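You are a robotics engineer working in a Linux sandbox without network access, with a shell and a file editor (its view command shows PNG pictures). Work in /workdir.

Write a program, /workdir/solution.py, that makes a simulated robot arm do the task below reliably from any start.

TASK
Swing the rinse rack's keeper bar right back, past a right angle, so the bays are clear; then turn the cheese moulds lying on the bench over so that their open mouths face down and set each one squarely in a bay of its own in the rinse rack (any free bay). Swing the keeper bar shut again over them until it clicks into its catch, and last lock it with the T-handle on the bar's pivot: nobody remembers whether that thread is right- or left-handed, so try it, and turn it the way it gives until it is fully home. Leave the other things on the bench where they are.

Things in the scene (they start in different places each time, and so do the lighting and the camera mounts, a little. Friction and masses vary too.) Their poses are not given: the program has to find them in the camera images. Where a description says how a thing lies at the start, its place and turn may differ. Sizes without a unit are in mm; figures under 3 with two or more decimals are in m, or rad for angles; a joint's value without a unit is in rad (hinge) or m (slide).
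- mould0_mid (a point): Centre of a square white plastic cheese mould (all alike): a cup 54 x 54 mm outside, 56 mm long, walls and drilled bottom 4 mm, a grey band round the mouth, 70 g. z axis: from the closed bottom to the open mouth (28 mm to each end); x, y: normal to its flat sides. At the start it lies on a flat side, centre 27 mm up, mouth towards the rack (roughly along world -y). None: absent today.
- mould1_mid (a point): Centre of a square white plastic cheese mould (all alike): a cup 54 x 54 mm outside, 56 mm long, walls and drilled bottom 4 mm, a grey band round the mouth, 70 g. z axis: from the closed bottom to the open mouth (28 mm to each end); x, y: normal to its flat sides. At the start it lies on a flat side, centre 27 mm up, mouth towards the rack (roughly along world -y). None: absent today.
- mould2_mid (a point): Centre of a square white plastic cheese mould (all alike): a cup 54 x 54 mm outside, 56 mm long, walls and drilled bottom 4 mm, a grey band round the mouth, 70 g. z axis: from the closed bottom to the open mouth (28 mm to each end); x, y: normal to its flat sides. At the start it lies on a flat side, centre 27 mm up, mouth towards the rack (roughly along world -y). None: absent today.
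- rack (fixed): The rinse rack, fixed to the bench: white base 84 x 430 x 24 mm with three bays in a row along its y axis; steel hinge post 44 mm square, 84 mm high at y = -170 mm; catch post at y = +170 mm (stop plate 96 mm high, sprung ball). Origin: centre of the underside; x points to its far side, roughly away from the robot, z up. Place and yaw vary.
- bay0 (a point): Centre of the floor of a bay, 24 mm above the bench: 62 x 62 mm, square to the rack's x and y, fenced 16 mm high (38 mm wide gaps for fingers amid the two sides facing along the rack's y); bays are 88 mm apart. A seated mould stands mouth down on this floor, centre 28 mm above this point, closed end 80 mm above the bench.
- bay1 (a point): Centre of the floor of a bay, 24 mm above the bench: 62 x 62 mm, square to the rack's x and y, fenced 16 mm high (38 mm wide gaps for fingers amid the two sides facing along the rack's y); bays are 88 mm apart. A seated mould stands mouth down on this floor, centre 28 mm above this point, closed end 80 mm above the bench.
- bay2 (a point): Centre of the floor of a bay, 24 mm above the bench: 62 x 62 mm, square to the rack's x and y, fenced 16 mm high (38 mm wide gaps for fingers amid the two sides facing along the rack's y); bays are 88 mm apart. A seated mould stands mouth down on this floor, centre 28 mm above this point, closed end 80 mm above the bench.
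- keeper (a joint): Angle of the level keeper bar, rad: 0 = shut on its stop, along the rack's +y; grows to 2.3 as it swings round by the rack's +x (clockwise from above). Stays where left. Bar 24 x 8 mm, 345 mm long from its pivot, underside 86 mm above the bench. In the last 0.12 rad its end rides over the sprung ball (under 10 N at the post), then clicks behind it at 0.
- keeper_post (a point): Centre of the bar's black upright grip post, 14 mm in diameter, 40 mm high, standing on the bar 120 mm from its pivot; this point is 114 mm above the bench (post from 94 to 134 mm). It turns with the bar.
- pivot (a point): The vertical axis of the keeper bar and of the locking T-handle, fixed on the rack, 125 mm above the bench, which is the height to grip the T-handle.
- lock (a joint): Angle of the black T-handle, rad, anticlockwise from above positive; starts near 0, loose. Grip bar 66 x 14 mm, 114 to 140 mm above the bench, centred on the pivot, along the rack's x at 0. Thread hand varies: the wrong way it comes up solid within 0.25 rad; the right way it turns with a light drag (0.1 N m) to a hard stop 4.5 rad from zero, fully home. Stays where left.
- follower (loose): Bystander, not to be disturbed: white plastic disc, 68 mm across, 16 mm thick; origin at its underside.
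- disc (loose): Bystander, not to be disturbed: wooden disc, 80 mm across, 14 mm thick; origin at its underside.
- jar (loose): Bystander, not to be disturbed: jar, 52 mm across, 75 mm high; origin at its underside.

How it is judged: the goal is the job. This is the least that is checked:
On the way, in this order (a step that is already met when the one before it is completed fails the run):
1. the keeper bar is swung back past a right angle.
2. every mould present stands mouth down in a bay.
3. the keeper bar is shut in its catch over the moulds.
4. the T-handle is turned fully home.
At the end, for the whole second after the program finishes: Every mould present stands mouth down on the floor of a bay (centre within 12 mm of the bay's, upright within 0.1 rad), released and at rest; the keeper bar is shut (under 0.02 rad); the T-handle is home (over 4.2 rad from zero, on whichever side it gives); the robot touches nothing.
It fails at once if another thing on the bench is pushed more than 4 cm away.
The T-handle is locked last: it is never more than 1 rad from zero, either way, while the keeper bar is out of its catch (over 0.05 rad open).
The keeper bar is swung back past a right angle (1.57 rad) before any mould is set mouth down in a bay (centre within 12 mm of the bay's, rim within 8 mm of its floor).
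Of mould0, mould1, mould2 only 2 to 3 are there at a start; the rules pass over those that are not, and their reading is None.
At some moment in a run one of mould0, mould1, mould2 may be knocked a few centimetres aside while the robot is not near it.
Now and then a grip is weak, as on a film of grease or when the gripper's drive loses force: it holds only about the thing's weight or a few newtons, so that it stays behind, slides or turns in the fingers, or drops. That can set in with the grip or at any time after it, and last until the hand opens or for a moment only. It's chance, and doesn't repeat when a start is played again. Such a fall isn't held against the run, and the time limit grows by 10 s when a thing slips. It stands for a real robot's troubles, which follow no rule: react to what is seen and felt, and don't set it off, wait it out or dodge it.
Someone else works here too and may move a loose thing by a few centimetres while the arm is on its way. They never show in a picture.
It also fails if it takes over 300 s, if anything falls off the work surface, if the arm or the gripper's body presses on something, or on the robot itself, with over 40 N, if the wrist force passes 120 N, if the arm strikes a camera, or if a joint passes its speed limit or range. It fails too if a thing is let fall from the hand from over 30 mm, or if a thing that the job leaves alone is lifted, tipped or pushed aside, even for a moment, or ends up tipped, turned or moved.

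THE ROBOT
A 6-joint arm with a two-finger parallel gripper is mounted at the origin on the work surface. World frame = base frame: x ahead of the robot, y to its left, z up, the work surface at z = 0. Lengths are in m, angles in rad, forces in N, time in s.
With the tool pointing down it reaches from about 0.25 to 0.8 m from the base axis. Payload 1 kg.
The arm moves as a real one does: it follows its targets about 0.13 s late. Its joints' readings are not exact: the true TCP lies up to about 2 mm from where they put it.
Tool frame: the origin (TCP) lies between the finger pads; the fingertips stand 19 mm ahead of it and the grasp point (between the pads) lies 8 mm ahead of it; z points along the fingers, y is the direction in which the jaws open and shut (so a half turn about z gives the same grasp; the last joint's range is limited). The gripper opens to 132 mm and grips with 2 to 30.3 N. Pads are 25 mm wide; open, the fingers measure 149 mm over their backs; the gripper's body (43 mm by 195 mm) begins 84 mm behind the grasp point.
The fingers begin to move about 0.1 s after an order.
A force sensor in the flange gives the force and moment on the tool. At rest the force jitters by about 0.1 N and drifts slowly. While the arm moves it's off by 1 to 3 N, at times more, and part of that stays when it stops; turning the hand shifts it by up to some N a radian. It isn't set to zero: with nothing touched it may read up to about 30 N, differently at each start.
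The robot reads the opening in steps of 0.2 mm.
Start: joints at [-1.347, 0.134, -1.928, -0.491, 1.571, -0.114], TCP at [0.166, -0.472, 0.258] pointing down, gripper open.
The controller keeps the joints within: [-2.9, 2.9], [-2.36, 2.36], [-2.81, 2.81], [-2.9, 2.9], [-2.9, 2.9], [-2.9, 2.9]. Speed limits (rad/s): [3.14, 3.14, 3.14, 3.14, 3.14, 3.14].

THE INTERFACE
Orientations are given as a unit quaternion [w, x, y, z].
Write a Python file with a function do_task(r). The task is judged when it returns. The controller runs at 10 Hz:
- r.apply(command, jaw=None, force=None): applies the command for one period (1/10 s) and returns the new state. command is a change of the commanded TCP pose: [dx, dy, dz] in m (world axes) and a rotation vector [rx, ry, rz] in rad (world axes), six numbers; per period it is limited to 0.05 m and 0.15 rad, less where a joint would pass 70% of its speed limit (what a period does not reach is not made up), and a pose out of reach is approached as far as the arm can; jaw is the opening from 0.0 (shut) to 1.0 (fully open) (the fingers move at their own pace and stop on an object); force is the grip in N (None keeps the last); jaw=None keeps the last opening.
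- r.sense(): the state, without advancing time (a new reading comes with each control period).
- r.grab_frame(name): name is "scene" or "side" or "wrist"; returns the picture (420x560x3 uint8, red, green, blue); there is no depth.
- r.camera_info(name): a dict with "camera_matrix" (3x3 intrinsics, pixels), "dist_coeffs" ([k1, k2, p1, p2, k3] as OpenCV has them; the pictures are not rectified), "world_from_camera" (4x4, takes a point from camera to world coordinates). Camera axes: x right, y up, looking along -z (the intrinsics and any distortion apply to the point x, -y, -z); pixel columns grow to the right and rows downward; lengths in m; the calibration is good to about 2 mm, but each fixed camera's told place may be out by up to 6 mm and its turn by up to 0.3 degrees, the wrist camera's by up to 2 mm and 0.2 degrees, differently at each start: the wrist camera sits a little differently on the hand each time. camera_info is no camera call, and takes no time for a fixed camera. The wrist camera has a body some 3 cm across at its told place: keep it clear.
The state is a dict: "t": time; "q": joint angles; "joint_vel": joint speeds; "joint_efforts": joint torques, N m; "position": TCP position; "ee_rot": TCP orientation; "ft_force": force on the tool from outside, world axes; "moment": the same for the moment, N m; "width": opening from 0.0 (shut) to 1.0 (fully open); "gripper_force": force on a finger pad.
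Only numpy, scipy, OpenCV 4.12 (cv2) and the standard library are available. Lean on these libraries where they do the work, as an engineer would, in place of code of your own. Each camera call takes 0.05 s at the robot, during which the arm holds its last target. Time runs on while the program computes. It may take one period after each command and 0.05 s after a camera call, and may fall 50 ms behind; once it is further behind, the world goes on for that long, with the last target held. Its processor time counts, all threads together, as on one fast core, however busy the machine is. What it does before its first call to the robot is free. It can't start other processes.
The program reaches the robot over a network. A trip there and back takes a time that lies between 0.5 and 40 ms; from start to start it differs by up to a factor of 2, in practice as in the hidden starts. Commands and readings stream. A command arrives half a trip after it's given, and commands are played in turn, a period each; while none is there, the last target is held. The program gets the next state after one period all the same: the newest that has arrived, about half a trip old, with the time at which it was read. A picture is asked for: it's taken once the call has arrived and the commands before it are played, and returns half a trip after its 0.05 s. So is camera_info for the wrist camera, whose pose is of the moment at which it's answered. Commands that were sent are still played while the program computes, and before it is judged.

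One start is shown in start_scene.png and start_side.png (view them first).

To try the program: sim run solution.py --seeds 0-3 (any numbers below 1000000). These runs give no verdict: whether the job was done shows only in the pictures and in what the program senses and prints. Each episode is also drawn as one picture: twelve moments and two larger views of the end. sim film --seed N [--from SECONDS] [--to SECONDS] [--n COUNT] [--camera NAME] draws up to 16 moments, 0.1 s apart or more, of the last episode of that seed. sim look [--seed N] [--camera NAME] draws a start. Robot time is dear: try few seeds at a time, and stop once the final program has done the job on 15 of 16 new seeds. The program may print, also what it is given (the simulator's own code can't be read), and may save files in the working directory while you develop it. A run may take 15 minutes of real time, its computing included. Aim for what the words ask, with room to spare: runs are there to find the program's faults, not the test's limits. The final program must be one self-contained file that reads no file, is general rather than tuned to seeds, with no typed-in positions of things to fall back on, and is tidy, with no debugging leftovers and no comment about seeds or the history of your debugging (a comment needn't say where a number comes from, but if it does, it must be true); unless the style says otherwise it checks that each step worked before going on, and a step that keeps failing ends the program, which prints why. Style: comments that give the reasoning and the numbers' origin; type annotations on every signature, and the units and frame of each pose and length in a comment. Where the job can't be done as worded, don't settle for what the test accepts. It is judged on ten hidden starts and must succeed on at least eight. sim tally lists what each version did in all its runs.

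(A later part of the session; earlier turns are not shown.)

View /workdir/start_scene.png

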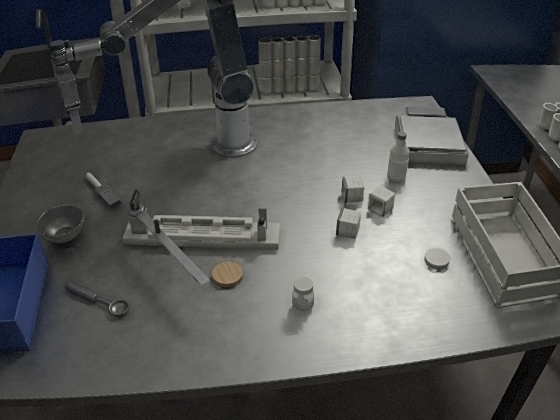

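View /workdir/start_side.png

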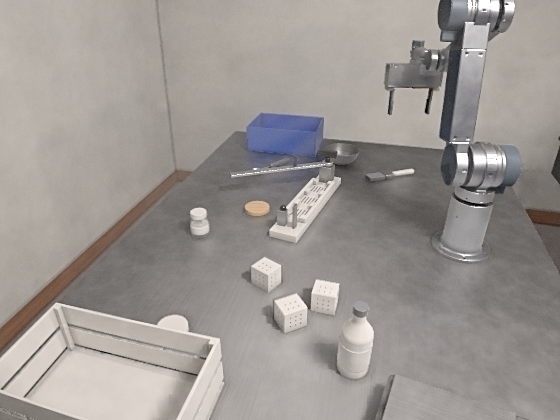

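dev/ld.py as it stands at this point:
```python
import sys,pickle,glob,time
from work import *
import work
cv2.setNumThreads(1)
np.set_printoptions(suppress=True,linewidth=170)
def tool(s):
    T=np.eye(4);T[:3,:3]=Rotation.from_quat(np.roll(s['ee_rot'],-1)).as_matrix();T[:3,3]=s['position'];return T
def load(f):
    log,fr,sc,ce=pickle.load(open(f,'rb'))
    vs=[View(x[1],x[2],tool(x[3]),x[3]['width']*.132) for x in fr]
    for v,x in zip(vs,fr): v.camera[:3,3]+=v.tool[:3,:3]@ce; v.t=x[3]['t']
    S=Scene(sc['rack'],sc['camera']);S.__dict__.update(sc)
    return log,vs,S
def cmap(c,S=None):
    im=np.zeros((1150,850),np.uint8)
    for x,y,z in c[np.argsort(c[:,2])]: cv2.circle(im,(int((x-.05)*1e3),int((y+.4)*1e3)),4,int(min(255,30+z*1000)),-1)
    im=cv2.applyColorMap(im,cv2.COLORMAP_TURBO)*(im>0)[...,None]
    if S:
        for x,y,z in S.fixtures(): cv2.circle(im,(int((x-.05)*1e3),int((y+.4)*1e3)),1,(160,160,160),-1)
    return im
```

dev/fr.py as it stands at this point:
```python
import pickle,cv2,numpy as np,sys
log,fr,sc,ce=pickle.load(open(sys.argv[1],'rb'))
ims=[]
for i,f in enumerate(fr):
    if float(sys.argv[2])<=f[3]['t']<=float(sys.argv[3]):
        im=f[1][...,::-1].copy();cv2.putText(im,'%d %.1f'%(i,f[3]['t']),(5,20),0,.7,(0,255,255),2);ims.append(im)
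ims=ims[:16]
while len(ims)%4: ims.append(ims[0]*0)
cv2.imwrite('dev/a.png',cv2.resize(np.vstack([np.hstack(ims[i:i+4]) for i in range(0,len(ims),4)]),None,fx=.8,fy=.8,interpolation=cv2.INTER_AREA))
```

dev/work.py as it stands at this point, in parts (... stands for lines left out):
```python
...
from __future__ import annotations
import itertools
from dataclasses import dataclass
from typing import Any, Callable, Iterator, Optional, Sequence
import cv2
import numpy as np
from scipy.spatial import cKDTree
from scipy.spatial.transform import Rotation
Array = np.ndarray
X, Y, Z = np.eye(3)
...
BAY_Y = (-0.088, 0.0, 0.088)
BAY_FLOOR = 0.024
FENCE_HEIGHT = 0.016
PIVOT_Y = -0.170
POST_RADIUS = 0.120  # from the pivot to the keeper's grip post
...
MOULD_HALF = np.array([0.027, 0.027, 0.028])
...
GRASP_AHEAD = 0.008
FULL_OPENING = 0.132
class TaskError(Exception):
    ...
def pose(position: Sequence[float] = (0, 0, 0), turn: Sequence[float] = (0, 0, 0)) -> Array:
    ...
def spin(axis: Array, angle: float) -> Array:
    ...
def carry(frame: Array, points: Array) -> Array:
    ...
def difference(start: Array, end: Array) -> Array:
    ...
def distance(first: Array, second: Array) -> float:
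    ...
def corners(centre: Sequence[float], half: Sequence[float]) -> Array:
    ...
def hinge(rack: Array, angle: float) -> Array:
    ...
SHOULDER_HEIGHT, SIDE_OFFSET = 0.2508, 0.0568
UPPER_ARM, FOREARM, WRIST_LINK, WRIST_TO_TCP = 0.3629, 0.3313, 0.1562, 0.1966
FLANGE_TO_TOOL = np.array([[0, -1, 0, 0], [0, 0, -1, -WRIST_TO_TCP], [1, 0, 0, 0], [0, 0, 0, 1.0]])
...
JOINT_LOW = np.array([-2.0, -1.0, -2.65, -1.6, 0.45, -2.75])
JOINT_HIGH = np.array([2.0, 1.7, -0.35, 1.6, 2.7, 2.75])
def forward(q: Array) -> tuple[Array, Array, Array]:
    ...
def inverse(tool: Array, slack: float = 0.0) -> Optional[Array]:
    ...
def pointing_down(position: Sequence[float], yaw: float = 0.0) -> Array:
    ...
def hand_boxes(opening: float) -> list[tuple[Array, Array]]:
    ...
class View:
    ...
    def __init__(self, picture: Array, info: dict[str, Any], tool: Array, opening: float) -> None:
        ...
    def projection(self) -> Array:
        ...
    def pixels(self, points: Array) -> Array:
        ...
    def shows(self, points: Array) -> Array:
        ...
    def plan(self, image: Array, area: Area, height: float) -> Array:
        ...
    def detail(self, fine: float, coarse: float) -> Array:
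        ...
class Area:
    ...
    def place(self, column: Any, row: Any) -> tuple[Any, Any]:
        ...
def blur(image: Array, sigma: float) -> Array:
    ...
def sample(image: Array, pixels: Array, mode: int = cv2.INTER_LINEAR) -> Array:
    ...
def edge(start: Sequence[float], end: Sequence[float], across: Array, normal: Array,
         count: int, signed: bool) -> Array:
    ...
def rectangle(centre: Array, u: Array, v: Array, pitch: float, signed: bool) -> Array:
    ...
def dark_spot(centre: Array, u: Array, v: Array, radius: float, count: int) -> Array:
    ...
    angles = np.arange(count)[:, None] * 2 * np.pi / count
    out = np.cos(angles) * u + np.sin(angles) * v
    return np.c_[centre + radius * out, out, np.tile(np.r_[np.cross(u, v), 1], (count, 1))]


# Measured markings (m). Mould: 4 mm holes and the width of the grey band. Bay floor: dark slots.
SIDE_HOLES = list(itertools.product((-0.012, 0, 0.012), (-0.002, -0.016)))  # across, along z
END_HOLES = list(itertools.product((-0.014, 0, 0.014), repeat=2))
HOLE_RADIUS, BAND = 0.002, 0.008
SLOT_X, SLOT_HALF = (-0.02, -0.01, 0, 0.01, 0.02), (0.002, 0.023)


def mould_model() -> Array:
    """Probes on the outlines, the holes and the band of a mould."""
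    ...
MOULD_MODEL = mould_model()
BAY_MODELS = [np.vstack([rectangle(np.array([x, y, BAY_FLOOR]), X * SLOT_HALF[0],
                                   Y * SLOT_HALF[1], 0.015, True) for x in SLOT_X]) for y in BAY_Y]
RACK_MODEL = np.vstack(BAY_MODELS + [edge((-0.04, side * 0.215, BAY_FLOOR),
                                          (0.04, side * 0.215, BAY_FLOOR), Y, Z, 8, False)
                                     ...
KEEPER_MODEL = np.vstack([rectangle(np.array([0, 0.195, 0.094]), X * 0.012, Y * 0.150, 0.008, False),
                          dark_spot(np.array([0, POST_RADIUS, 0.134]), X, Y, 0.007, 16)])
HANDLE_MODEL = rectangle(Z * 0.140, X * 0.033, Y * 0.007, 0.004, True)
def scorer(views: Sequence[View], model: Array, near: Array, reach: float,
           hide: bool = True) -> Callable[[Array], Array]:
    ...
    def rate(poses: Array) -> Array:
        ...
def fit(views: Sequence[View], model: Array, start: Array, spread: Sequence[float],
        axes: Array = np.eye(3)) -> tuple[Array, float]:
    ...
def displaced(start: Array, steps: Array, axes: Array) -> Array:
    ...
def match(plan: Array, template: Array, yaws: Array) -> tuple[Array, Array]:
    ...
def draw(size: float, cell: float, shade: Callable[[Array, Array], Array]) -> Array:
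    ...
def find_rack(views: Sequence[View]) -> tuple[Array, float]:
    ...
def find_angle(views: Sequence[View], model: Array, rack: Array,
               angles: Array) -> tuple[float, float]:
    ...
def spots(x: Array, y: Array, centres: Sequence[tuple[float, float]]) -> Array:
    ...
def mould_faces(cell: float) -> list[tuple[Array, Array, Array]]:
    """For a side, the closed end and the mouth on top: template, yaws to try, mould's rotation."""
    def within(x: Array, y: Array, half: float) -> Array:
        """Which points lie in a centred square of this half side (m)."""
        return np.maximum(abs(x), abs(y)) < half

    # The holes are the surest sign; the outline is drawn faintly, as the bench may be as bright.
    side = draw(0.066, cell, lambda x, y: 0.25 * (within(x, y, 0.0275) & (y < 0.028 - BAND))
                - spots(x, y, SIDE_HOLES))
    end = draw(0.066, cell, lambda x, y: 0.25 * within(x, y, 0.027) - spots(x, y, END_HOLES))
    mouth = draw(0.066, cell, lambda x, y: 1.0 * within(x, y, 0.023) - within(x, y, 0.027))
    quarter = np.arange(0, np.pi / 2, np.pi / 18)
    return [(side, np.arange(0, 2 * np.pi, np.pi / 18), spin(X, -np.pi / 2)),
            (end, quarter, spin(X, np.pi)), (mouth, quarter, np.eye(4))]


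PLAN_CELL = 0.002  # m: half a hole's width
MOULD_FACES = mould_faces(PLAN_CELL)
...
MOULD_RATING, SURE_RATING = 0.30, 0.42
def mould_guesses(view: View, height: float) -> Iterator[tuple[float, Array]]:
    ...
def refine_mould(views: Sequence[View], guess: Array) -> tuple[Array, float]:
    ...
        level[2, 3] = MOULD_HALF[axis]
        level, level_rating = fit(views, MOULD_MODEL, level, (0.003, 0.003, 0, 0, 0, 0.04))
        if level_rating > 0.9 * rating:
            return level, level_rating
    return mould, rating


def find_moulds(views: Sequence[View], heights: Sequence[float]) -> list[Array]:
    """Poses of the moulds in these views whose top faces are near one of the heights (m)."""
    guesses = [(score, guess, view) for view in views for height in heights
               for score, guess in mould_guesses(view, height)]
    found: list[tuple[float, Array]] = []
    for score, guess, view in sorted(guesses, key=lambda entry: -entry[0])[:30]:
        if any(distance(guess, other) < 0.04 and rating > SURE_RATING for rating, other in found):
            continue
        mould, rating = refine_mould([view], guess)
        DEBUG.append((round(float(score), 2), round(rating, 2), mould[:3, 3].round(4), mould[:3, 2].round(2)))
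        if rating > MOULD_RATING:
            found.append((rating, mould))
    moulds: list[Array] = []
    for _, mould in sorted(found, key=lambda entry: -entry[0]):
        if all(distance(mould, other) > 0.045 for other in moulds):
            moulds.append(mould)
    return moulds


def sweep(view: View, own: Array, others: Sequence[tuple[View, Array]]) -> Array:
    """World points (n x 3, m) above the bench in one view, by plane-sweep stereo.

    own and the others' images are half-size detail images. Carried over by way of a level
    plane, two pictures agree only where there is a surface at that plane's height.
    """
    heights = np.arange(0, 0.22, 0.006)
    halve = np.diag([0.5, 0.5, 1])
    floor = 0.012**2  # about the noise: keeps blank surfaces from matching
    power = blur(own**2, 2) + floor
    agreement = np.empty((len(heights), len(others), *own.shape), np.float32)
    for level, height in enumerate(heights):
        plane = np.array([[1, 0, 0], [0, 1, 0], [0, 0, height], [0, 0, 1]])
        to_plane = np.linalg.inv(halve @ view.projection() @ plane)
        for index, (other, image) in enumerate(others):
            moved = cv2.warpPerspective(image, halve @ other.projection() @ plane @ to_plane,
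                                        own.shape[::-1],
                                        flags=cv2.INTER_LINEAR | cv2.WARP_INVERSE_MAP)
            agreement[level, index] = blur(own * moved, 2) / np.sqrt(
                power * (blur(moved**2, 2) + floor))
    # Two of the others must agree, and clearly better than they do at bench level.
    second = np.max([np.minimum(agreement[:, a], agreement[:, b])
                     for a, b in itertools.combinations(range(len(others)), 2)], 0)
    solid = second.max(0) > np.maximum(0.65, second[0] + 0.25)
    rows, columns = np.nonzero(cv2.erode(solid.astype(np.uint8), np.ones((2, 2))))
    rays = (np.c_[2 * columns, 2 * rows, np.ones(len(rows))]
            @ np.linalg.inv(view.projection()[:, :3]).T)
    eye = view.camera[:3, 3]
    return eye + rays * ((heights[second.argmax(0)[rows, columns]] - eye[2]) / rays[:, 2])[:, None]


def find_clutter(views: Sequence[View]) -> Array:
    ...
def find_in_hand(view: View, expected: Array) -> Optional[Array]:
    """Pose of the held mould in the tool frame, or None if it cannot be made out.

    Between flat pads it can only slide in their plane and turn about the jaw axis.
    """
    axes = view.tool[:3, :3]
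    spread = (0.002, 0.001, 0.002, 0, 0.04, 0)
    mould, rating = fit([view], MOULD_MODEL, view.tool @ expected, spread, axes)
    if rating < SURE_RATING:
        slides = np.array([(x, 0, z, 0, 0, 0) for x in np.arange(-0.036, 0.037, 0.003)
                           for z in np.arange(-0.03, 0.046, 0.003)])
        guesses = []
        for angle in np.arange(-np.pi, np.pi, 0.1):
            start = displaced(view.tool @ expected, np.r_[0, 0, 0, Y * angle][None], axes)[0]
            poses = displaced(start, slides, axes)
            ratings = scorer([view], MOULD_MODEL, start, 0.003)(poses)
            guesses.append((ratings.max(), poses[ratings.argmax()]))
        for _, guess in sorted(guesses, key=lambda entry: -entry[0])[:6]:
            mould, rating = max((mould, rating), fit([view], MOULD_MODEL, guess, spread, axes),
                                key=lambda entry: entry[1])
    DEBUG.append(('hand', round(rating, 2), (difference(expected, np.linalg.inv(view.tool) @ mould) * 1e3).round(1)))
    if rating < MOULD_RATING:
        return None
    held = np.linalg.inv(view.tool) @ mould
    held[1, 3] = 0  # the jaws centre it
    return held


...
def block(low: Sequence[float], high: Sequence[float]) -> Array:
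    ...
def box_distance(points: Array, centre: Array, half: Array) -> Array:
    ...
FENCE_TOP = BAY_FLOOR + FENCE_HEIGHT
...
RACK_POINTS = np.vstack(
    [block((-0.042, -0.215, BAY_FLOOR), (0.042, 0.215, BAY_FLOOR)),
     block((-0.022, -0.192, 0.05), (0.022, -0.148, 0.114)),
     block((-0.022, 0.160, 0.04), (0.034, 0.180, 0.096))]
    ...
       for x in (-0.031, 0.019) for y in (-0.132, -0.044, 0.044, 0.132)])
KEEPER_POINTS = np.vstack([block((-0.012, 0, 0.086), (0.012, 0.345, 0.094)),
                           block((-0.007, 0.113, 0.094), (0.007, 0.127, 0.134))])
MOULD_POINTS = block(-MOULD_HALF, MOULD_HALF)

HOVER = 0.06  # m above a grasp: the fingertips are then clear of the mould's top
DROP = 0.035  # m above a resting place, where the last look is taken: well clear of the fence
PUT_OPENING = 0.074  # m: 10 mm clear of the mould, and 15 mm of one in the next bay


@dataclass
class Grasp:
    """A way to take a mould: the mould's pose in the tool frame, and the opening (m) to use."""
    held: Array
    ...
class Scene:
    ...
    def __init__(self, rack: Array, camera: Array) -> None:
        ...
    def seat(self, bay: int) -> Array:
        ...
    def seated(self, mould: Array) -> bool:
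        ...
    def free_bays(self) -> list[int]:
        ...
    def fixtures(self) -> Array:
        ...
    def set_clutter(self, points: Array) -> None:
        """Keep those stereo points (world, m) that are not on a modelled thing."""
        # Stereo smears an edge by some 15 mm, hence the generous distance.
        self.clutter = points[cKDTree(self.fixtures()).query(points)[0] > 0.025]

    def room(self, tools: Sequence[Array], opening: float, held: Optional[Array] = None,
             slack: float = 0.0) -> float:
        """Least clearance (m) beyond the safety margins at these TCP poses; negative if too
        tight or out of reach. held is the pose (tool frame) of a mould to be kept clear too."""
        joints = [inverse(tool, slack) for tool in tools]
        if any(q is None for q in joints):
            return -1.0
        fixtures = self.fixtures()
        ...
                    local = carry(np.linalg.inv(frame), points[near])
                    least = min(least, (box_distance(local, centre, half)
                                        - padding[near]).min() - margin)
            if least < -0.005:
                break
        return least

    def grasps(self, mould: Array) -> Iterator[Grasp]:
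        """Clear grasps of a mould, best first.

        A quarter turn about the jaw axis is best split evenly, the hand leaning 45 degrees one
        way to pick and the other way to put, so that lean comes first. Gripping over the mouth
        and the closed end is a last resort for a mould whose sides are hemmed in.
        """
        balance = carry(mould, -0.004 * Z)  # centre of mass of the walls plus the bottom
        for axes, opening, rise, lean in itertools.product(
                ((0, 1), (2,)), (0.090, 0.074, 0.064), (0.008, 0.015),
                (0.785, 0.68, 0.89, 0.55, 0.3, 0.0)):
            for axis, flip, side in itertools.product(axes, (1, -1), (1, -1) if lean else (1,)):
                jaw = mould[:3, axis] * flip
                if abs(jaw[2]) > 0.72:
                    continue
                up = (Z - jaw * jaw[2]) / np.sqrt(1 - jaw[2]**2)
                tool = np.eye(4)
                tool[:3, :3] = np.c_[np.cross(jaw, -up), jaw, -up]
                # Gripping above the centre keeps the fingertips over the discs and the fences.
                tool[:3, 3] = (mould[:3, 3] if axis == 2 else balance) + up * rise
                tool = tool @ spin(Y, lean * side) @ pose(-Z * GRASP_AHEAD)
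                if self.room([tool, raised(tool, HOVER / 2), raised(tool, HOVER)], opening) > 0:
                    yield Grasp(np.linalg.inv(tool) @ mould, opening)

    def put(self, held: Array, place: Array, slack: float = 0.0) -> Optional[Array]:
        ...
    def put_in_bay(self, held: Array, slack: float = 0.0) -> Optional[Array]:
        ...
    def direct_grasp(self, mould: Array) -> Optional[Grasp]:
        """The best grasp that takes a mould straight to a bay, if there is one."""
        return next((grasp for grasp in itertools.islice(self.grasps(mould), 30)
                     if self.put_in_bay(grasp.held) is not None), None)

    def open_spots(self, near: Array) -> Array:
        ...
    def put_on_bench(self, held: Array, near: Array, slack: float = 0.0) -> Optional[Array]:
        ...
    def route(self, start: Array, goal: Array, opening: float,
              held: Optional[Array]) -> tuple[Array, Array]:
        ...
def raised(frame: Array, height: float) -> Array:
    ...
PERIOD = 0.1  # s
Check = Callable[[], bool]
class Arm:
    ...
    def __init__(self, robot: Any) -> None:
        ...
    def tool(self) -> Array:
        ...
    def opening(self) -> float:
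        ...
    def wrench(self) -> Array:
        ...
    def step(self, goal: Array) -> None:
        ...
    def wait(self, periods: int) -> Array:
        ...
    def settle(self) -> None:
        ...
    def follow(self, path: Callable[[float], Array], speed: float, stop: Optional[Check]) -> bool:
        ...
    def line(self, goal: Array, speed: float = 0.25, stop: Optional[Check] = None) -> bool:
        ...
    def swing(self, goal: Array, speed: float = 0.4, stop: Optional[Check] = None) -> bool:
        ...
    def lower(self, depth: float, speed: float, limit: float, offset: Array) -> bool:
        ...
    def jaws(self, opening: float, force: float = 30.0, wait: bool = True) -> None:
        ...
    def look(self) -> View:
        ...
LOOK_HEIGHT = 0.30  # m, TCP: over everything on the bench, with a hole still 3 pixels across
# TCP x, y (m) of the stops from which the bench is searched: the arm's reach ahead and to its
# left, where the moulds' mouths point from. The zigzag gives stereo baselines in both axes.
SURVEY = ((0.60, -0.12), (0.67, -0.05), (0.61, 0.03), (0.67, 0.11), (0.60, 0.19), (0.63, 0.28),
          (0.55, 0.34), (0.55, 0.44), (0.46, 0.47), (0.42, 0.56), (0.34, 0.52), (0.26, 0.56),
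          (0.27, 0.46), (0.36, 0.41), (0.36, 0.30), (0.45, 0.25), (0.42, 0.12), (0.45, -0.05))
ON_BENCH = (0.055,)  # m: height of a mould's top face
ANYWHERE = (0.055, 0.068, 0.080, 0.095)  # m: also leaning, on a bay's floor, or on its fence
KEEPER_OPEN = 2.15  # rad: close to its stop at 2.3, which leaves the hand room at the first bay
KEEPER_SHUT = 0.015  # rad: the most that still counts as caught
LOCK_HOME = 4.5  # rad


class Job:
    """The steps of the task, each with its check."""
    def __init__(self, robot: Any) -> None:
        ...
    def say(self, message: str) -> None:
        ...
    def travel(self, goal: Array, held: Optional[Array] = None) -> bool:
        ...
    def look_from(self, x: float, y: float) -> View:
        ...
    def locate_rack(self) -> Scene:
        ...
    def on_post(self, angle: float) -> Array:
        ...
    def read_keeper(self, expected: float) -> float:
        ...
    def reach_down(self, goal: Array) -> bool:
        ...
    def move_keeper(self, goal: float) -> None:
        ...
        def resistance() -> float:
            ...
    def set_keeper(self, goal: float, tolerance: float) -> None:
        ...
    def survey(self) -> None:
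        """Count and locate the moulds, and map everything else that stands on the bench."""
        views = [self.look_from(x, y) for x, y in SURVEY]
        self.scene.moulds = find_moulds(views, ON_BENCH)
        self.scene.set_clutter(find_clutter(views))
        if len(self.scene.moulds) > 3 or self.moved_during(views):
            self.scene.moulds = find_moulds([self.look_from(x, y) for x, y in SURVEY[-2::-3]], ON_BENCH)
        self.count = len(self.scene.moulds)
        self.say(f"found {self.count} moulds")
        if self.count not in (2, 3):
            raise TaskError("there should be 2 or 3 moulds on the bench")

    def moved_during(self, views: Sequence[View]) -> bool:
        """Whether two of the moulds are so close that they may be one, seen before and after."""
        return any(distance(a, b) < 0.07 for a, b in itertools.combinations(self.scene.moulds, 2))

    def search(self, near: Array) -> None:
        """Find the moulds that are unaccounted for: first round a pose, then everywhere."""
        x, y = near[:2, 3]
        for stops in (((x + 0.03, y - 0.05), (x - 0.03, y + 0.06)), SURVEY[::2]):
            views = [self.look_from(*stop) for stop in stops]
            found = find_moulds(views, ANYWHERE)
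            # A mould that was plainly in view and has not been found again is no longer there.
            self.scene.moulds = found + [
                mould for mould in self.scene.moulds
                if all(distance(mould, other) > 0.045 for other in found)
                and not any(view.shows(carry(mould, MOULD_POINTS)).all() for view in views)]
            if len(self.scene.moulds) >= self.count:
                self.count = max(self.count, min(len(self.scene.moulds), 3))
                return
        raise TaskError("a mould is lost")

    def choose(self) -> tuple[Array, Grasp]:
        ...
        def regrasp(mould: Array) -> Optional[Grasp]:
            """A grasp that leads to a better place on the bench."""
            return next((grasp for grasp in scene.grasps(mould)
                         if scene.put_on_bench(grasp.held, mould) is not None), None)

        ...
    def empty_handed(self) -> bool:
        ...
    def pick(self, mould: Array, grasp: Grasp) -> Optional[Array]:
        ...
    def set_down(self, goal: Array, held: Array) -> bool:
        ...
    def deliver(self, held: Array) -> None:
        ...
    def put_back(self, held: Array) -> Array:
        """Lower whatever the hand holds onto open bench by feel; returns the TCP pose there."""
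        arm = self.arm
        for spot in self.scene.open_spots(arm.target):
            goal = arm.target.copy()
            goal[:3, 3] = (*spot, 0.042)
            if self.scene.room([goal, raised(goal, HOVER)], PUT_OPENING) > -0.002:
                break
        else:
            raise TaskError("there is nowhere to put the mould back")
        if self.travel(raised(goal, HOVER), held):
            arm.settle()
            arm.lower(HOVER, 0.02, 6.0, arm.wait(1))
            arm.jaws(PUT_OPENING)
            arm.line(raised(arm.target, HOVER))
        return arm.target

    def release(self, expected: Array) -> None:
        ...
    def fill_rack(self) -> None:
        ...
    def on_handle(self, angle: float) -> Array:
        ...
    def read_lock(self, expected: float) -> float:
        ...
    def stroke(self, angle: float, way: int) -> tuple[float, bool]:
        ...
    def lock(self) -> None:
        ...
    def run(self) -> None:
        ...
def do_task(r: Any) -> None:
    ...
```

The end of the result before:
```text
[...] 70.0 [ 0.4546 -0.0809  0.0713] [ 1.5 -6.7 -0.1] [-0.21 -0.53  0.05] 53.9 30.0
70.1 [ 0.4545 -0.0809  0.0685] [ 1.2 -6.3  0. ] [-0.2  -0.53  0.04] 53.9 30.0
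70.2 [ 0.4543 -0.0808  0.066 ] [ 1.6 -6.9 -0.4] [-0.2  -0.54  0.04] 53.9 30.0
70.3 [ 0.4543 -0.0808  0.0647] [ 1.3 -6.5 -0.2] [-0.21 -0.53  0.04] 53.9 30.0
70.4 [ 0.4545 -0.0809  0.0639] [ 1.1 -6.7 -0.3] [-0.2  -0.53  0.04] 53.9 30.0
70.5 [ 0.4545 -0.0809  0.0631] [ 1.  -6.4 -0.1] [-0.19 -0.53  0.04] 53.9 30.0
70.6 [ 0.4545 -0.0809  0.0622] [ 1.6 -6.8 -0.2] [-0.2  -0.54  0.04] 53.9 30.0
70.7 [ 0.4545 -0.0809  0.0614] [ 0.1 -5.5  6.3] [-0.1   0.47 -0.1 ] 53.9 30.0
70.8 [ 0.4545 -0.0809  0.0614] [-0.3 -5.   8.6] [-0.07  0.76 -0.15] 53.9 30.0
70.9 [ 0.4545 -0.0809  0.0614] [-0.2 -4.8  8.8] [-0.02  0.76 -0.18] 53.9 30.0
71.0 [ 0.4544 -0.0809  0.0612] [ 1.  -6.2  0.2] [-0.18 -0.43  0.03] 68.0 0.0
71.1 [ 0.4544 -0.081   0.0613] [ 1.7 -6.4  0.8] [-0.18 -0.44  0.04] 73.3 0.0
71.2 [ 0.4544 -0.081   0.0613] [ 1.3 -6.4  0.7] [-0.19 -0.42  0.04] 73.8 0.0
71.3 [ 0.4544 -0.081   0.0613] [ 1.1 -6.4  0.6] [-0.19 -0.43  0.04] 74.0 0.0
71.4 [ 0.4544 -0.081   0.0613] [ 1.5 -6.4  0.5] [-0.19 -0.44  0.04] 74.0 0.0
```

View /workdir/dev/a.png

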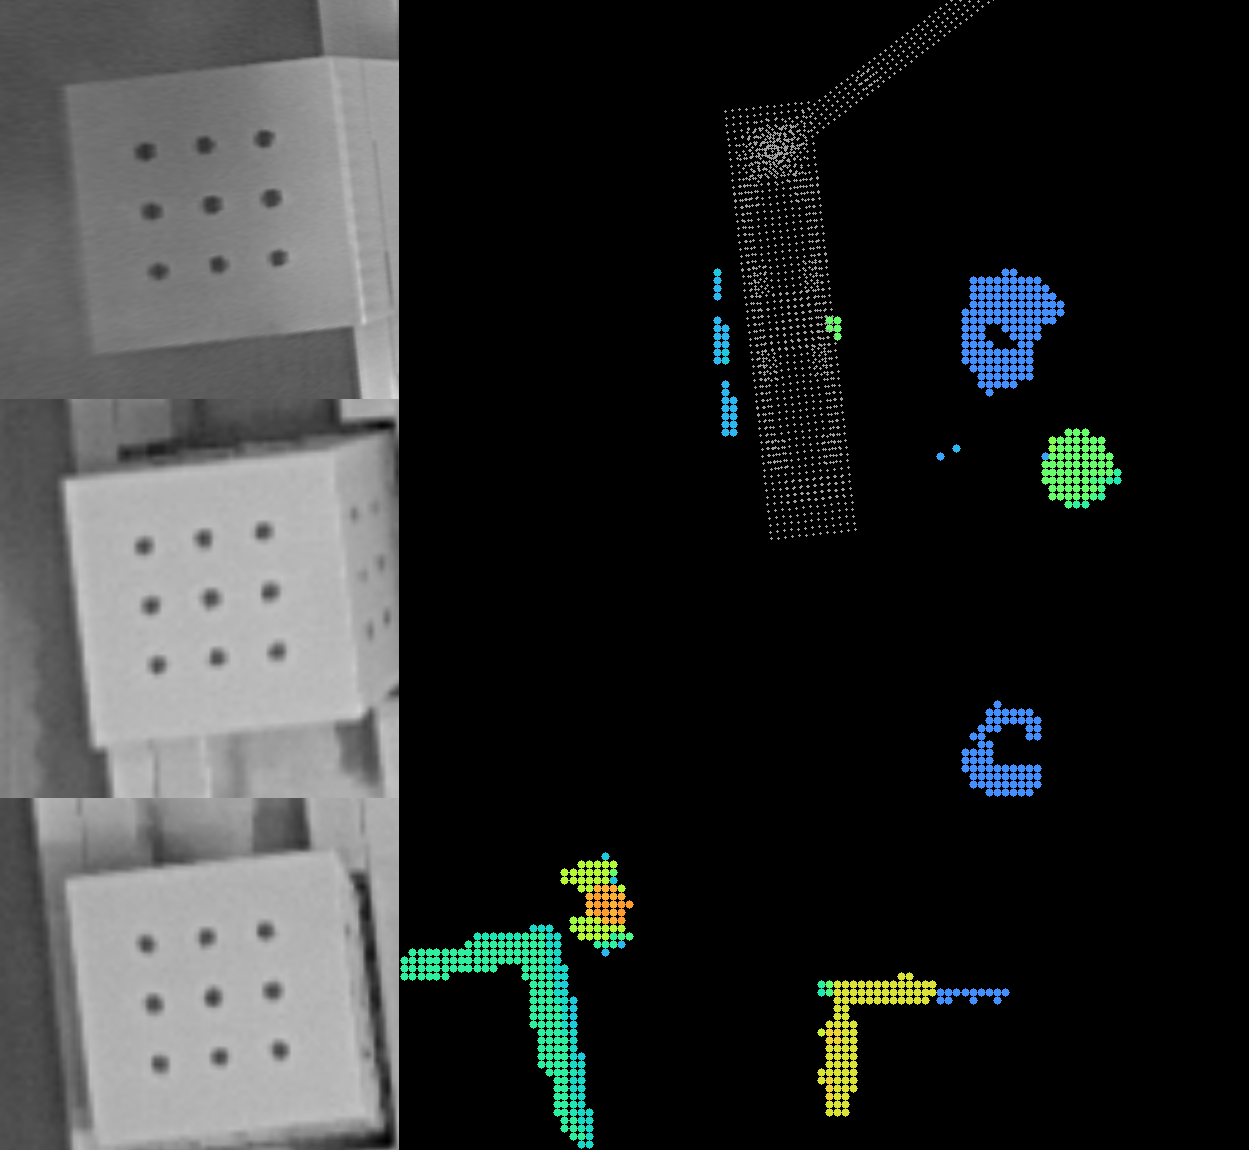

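```bash
cd /workdir; cat > dev/t3.py <<'E'
from ld import *
log,vs,S=load('dev/data/run_1620454.pkl')
piv=hinge(S.rack,0)
for s in log:
    if 17.3<s['t']<21:
        p=carry(np.linalg.inv(piv),s['position']);T=tool(s)
        print(round(s['t'],1),round(np.hypot(*p[:2]),4),round(np.arctan2(p[0],p[1]),3),p[2].round(4),((s['ft_force']-[-3.8,-8.4,1])@T[:3,:3]).round(1),s['moment'].round(2),round(s['width']*132,1),s['joint_vel'].round(2))
E
python3 dev/t3.py;python3 dev/fr.py dev/data/run_1620454.pkl 10 26
```

View /workdir/dev/a.png

```text
17.3 0.1205 0.546 0.1252 [-1.8 -8.1  1.1] [0.81 1.82 0.08] 13.6 [ 0.01 -0.02 -0.16 -0.26 -0.   -0.01]
17.4 0.1205 0.546 0.1252 [-1.9 -0.6 -1. ] [-0.4   0.32  0.09] 13.6 [ 0. -0. -0. -0. -0.  0.]
17.5 0.1205 0.546 0.1252 [-1.9 -0.5 -0.5] [-0.41  0.3   0.1 ] 13.6 [-0.    0.   -0.   -0.    0.    0.03]
17.6 0.1205 0.547 0.1252 [-1.6 -0.7 -0.9] [-0.4   0.34  0.17] 13.6 [ 0.    0.    0.01  0.   -0.    0.1 ]
17.7 0.1205 0.558 0.1252 [-5.2 -0.6  0.3] [-0.92  0.71  0.21] 13.6 [-0.    0.05  0.09  0.06 -0.03  0.2 ]
17.8 0.1205 0.588 0.1252 [-5.5 -0.7  1.1] [-0.96  0.82  0.17] 13.6 [-0.02  0.07  0.13  0.05  0.    0.3 ]
17.9 0.1205 0.626 0.1252 [-4.4 -1.2 -0. ] [-0.88  0.84  0.18] 13.6 [-0.03  0.09  0.16  0.07  0.    0.39]
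18.0 0.1204 0.673 0.1253 [-4.8 -0.6 -1.8] [-0.82  0.87  0.17] 13.6 [-0.04  0.11  0.19  0.09  0.    0.48]
18.1 0.1204 0.73 0.1253 [-5.  -1.7 -0.5] [-0.76  0.9   0.17] 13.6 [-0.06  0.12  0.22  0.1   0.    0.56]
18.2 0.1203 0.796 0.1253 [-4.5 -0.5 -1.9] [-0.7   0.94  0.16] 13.6 [-0.07  0.14  0.24  0.11  0.    0.62]
18.3 0.1203 0.87 0.1253 [-5.3 -2.1 -1.3] [-0.61  0.96  0.16] 13.6 [-0.09  0.14  0.26  0.11  0.    0.68]
18.4 0.1202 0.951 0.1253 [-4.4 -2.3 -1.9] [-0.54  0.99  0.15] 13.6 [-0.11  0.15  0.27  0.12  0.    0.73]
18.5 0.1201 1.037 0.1253 [-3.3 -1.6 -2.8] [-0.45  1.    0.14] 13.6 [-0.12  0.15  0.27  0.12  0.    0.76]
18.6 0.12 1.127 0.1253 [-2.9 -1.9 -1.4] [-0.35  1.01  0.14] 13.6 [-0.14  0.14  0.26  0.11  0.    0.78]
18.7 0.12 1.22 0.1254 [-3.9 -2.6 -2.4] [-0.26  0.98  0.13] 13.6 [-0.15  0.13  0.24  0.11  0.    0.79]
18.8 0.1199 1.315 0.1254 [-1.9 -2.5 -3.9] [-0.17  0.94  0.12] 13.6 [-0.16  0.12  0.22  0.1   0.    0.79]
18.9 0.1198 1.41 0.1254 [-3.  -4.1 -4. ] [-0.07  0.88  0.1 ] 13.6 [-0.16  0.1   0.19  0.08  0.    0.78]
19.0 0.1197 1.504 0.1254 [-0.6 -3.6 -1. ] [-0.04  0.76  0.1 ] 13.6 [-0.17  0.08  0.16  0.07  0.01  0.76]
19.1 0.1196 1.595 0.1254 [ 0.8 -3.4 -1.5] [0.   0.67 0.1 ] 13.6 [-0.16  0.07  0.12  0.05  0.01  0.73]
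19.2 0.1196 1.682 0.1254 [ 1.4 -2.7 -1.1] [0.03 0.51 0.09] 13.6 [-0.16  0.05  0.09  0.04  0.01  0.69]
19.3 0.1195 1.764 0.1254 [ 0.9 -2.7 -0.4] [-0.    0.35  0.09] 13.6 [-0.15  0.03  0.06  0.03  0.    0.64]
19.4 0.1194 1.841 0.1254 [ 1.1 -2.6  0. ] [-0.06  0.2   0.1 ] 13.6 [-0.14  0.02  0.04  0.01  0.    0.58]
19.5 0.1194 1.91 0.1255 [ 1.3 -4.1  1.1] [-0.13  0.04  0.09] 13.6 [-0.13  0.01  0.02  0.    0.    0.52]
19.6 0.1193 1.971 0.1255 [ 3.4 -4.2  1. ] [-0.21 -0.1   0.08] 13.6 [-0.11  0.    0.   -0.    0.    0.44]
19.7 0.1193 2.023 0.1254 [ 1.9 -4.  -0.2] [-0.04  0.18  0.08] 13.6 [-0.09 -0.   -0.    0.   -0.    0.37]
19.8 0.1194 2.064 0.1254 [-3.8 -4.4 -4.5] [0.51 0.92 0.04] 13.6 [-0.07 -0.    0.    0.01  0.    0.29]
19.9 0.1195 2.095 0.1253 [-10.2  -4.9  -9.3] [ 1.23  1.77 -0.01] 13.6 [-0.05 -0.   -0.    0.01  0.    0.2 ]
20.0 0.1195 2.112 0.1253 [-13.8  -4.6 -13. ] [ 1.73  2.33 -0.03] 13.6 [-0.02 -0.   -0.    0.01  0.    0.11]
20.1 0.1196 2.117 0.1252 [-14.3  -4.5 -14.2] [ 1.71  2.44 -0.03] 13.6 [-0.  0.  0.  0.  0.  0.]
20.2 0.1195 2.117 0.1252 [-13.7  -4.5 -15. ] [ 1.6   2.38 -0.03] 13.4 [ 0.    0.    0.    0.    0.   -0.02]
20.3 0.1195 2.117 0.1251 [ 1.9 -4.9  0.9] [-0.13 -0.02 -0.09] 28.5 [ 0.   -0.   -0.01  0.    0.   -0.02]
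20.4 0.1196 2.117 0.1252 [ 2.6 -4.6 -0.2] [-0.15 -0.05 -0.08] 38.6 [-0.    0.   -0.    0.    0.   -0.01]
20.5 0.1196 2.117 0.1251 [ 2.6 -4.5  0. ] [-0.15 -0.03 -0.09] 39.8 [-0.   -0.    0.   -0.   -0.   -0.01]
20.6 0.1196 2.117 0.1251 [ 2.8 -4.3 -0. ] [-0.15 -0.04 -0.09] 40.0 [ 0.  0. -0.  0.  0. -0.]
20.7 0.1195 2.117 0.1251 [ 2.8 -4.2 -0.1] [-0.17 -0.05 -0.09] 40.0 [ 0.   -0.    0.    0.04 -0.   -0.  ]
20.8 0.1177 2.114 0.1259 [ 2.8 -4.7  0.6] [-0.14 -0.03 -0.09] 40.0 [ 0.01 -0.13  0.04  0.22 -0.   -0.  ]
20.9 0.1181 2.112 0.1375 [ 2.3 -4.2  0.2] [-0.16 -0.03 -0.09] 40.0 [ 0.   -0.27  0.12  0.33  0.    0.  ]
```

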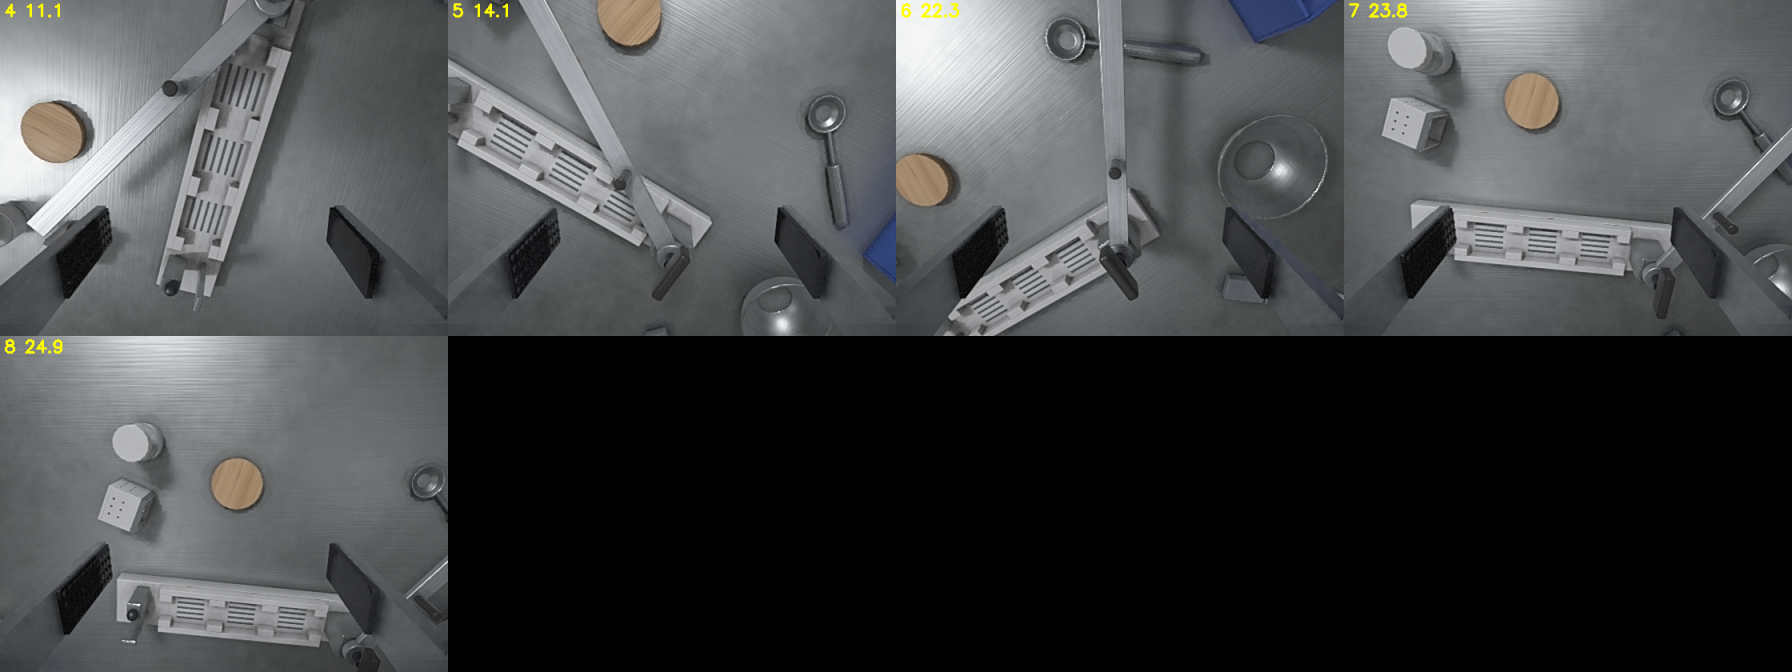

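```bash
cd /workdir; cat > dev/ed.py <<'E'
class Ed:
    def __init__(s): s.s=open('/workdir/dev/work.py').read()
    def r(s,a,b):
        assert s.s.count(a)==1,(s.s.count(a),a); s.s=s.s.replace(a,b)
    def between(s,a,b,new):
        i=s.s.index(a);j=s.s.index(b,i); s.s=s.s[:i]+new+s.s[j:]
    def save(s):
        open('/workdir/dev/work.py','w').write(s.s); open('/workdir/dev/try.py','w').write(s.s+open('/workdir/dev/rec.py').read())
E
cat > dev/e1.py <<'E'
from ed import Ed
e=Ed()
e.r("(-0.014, 0, 0.014), repeat","(-0.012, 0, 0.012), repeat")
e.r("1.0 * within(x, y, 0.023) - within(x, y, 0.027))","within(x, y, 0.027) - 1.0 * within(x, y, 0.023))")
e.between("def find_moulds(","def sweep(",'''def find_moulds(views: Sequence[View], heights: Sequence[float]) -> list[Array]:
    """Poses of the moulds in successive views whose top faces are near one of the heights (m)."""
    found: list[tuple[float, Array]] = []
    for index in reversed(range(len(views))):
        view, pair = views[index], views[max(index - 1, 0):][:2]  # two views fix the height
        tried: list[Array] = []
        here: list[tuple[float, Array]] = []
        guesses = [guess for height in heights for guess in mould_guesses(view, height)]
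        for score, guess in sorted(guesses, key=lambda entry: -entry[0])[:8 * len(heights)]:
            if not any(distance(guess, other) < 0.010 and guess[:3, 2] @ other[:3, 2] > 0.9
                       for other in tried):
                mould, rating = refine_mould(pair, guess)
                DEBUG.append((round(float(score), 2), round(rating, 2), mould[:3, 3].round(4), mould[:3, 2].round(2)))
                tried += [guess, mould]
                if rating > MOULD_RATING:
                    here.append((rating, mould))
        # A mould seen later, in a place that this view shows empty, has been moved there since.
        arrivals = [later for _, later in found if view.shows(carry(later, MOULD_POINTS)).all()
                    and all(distance(later, mould) > 0.045 for _, mould in here)]
        found += [(rating, mould) for rating, mould in here
                  if any(distance(mould, later) < 0.045 for _, later in found)
                  or all(distance(mould, later) > 0.09 for later in arrivals)]
    moulds: list[Array] = []
    for _, mould in sorted(found, key=lambda entry: -entry[0]):
        if all(distance(mould, other) > 0.045 for other in moulds):
            moulds.append(mould)
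    return moulds


''')
e.r('''            mould, rating = max((mould, rating), fit([view], MOULD_MODEL, guess, spread, axes),
                                key=lambda entry: entry[1])
''','''            other, other_rating = fit([view], MOULD_MODEL, guess, spread, axes)
            if other_rating > max(rating, SURE_RATING):
                mould, rating = other, other_rating
''')
e.between("        # Stereo smears an edge","    def room(",'''        # Stereo smears an edge by some 15 mm, hence the generous distance.
        keep = cKDTree(self.fixtures()).query(points)[0] > 0.025
        # False matches hover round the rack's long straight edges, where nothing else stands.
        keep &= np.any(np.abs(carry(np.linalg.inv(self.rack), points)[:, :2]) > (0.08, 0.22), 1)
        # A mould that was moved while the pictures were taken leaves a ghost of its top face.
        for mould in self.moulds:
            keep &= (np.linalg.norm(points[:, :2] - mould[:2, 3], axis=1) > 0.11) | (
                np.abs(points[:, 2] - 0.046) > 0.02)
        self.clutter = points[keep]

''')
e.between("    def grasps(","        balance =",'''    def grasps(self, mould: Array, leans: Sequence[float]) -> Iterator[Grasp]:
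        """Clear grasps of a mould, best first, the hand leaning by one of these angles (rad).

        Gripping over the mouth and the closed end is a last resort for a mould that is hemmed in.
        """
''')
e.r('''(0.008, 0.015),
                (0.785, 0.68, 0.89, 0.55, 0.3, 0.0)):''','''(0.008, 0.015), leans):''')
e.r('''                if self.room([tool, raised(tool, HOVER / 2), raised(tool, HOVER)], opening) > 0:
''','''                # The camera must see a face with holes, not just the bare mouth.
                eye = carry(np.linalg.inv(mould) @ tool, self.camera)
                if eye[2] < 0.6 * np.linalg.norm(eye) and self.room(
                        [tool, raised(tool, HOVER / 2), raised(tool, HOVER)], opening) > 0:
''')
e.r("itertools.islice(self.grasps(mould), 30)","itertools.islice(self.grasps(mould, LEANS), 30)")
e.r("scene.grasps(mould)\n","scene.grasps(mould, sorted(LEANS))\n")
e.r("PUT_OPENING = 0.074",'''# The hand's lean from the vertical (rad), best first. A quarter turn about the jaw axis is best
# split evenly: 45 degrees one way to pick, and 45 degrees the other way to put.
LEANS = (0.785, 0.68, 0.89, 0.55, 0.3, 0.0)
PUT_OPENING = 0.074''')
e.between("        if len(self.scene.moulds) > 3 or","        self.count = len","")
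e.between("    def moved_during","    def search","")
e.r("KEEPER_OPEN = 2.15  # rad: close to its stop at 2.3, which leaves","KEEPER_OPEN = 2.1  # rad: near its stop at 2.3, which leaves")
e.between("        for spot in self.scene.open_spots(arm.target):","            if self.scene.room([goal, raised",'''        # Keep the hand's lean if it can be, so that a mould that has not turned lands flat.
        turns = [spin(Z, yaw) @ arm.target for yaw in (0, 0.8, -0.8, 1.6, -1.6)]
        for turn, spot in itertools.product(turns + [pointing_down((0, 0, 0))],
                                            self.scene.open_spots(arm.target)[:12]):
            goal = turn.copy()
            goal[:3, 3] = (*spot, 0.042)
''')
e.save()
E
python3 dev/e1.py
cat > dev/t4.py <<'E'
from ld import *
log,vs,S=load('dev/data/run_1620454.pkl')
for a,b,h in ((23,55,ON_BENCH),(119,123,ANYWHERE),(108,112,ANYWHERE)):
    v=[x for x in vs if a<x.t<b];t=time.process_time();DEBUG.clear()
    ms=find_moulds(v,h);print(len(v),time.process_time()-t,[m[:3,2:].T.round(3).tolist() for m in ms])
    print([(d[0],d[1]) for d in DEBUG])
sv=[x for x in vs if 23<x.t<55]
S.moulds=find_moulds(sv,ON_BENCH);t=time.process_time();S.set_clutter(find_clutter(sv));print(time.process_time()-t,len(S.clutter))
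j=Job.__new__(Job);j.scene=S
for k in range(2):
    t=time.process_time();m,g=j.choose();T=m@np.linalg.inv(g.held);print(m[:3,3],T[:3,2],T[:3,0],g.opening,S.put_in_bay(g.held),time.process_time()-t)
    if S.put_in_bay(g.held) is None: print(S.put_on_bench(g.held,m)@g.held)
    S.moulds.append(S.seat(k+1))
E
python3 dev/t4.py
```

```text
Traceback (most recent call last):
  File "/workdir/dev/t4.py", line 4, in <module>
    v=[x for x in vs if a<x.t<b];t=time.process_time();DEBUG.clear()
                                                       ^^^^^
NameError: name 'DEBUG' is not defined
```

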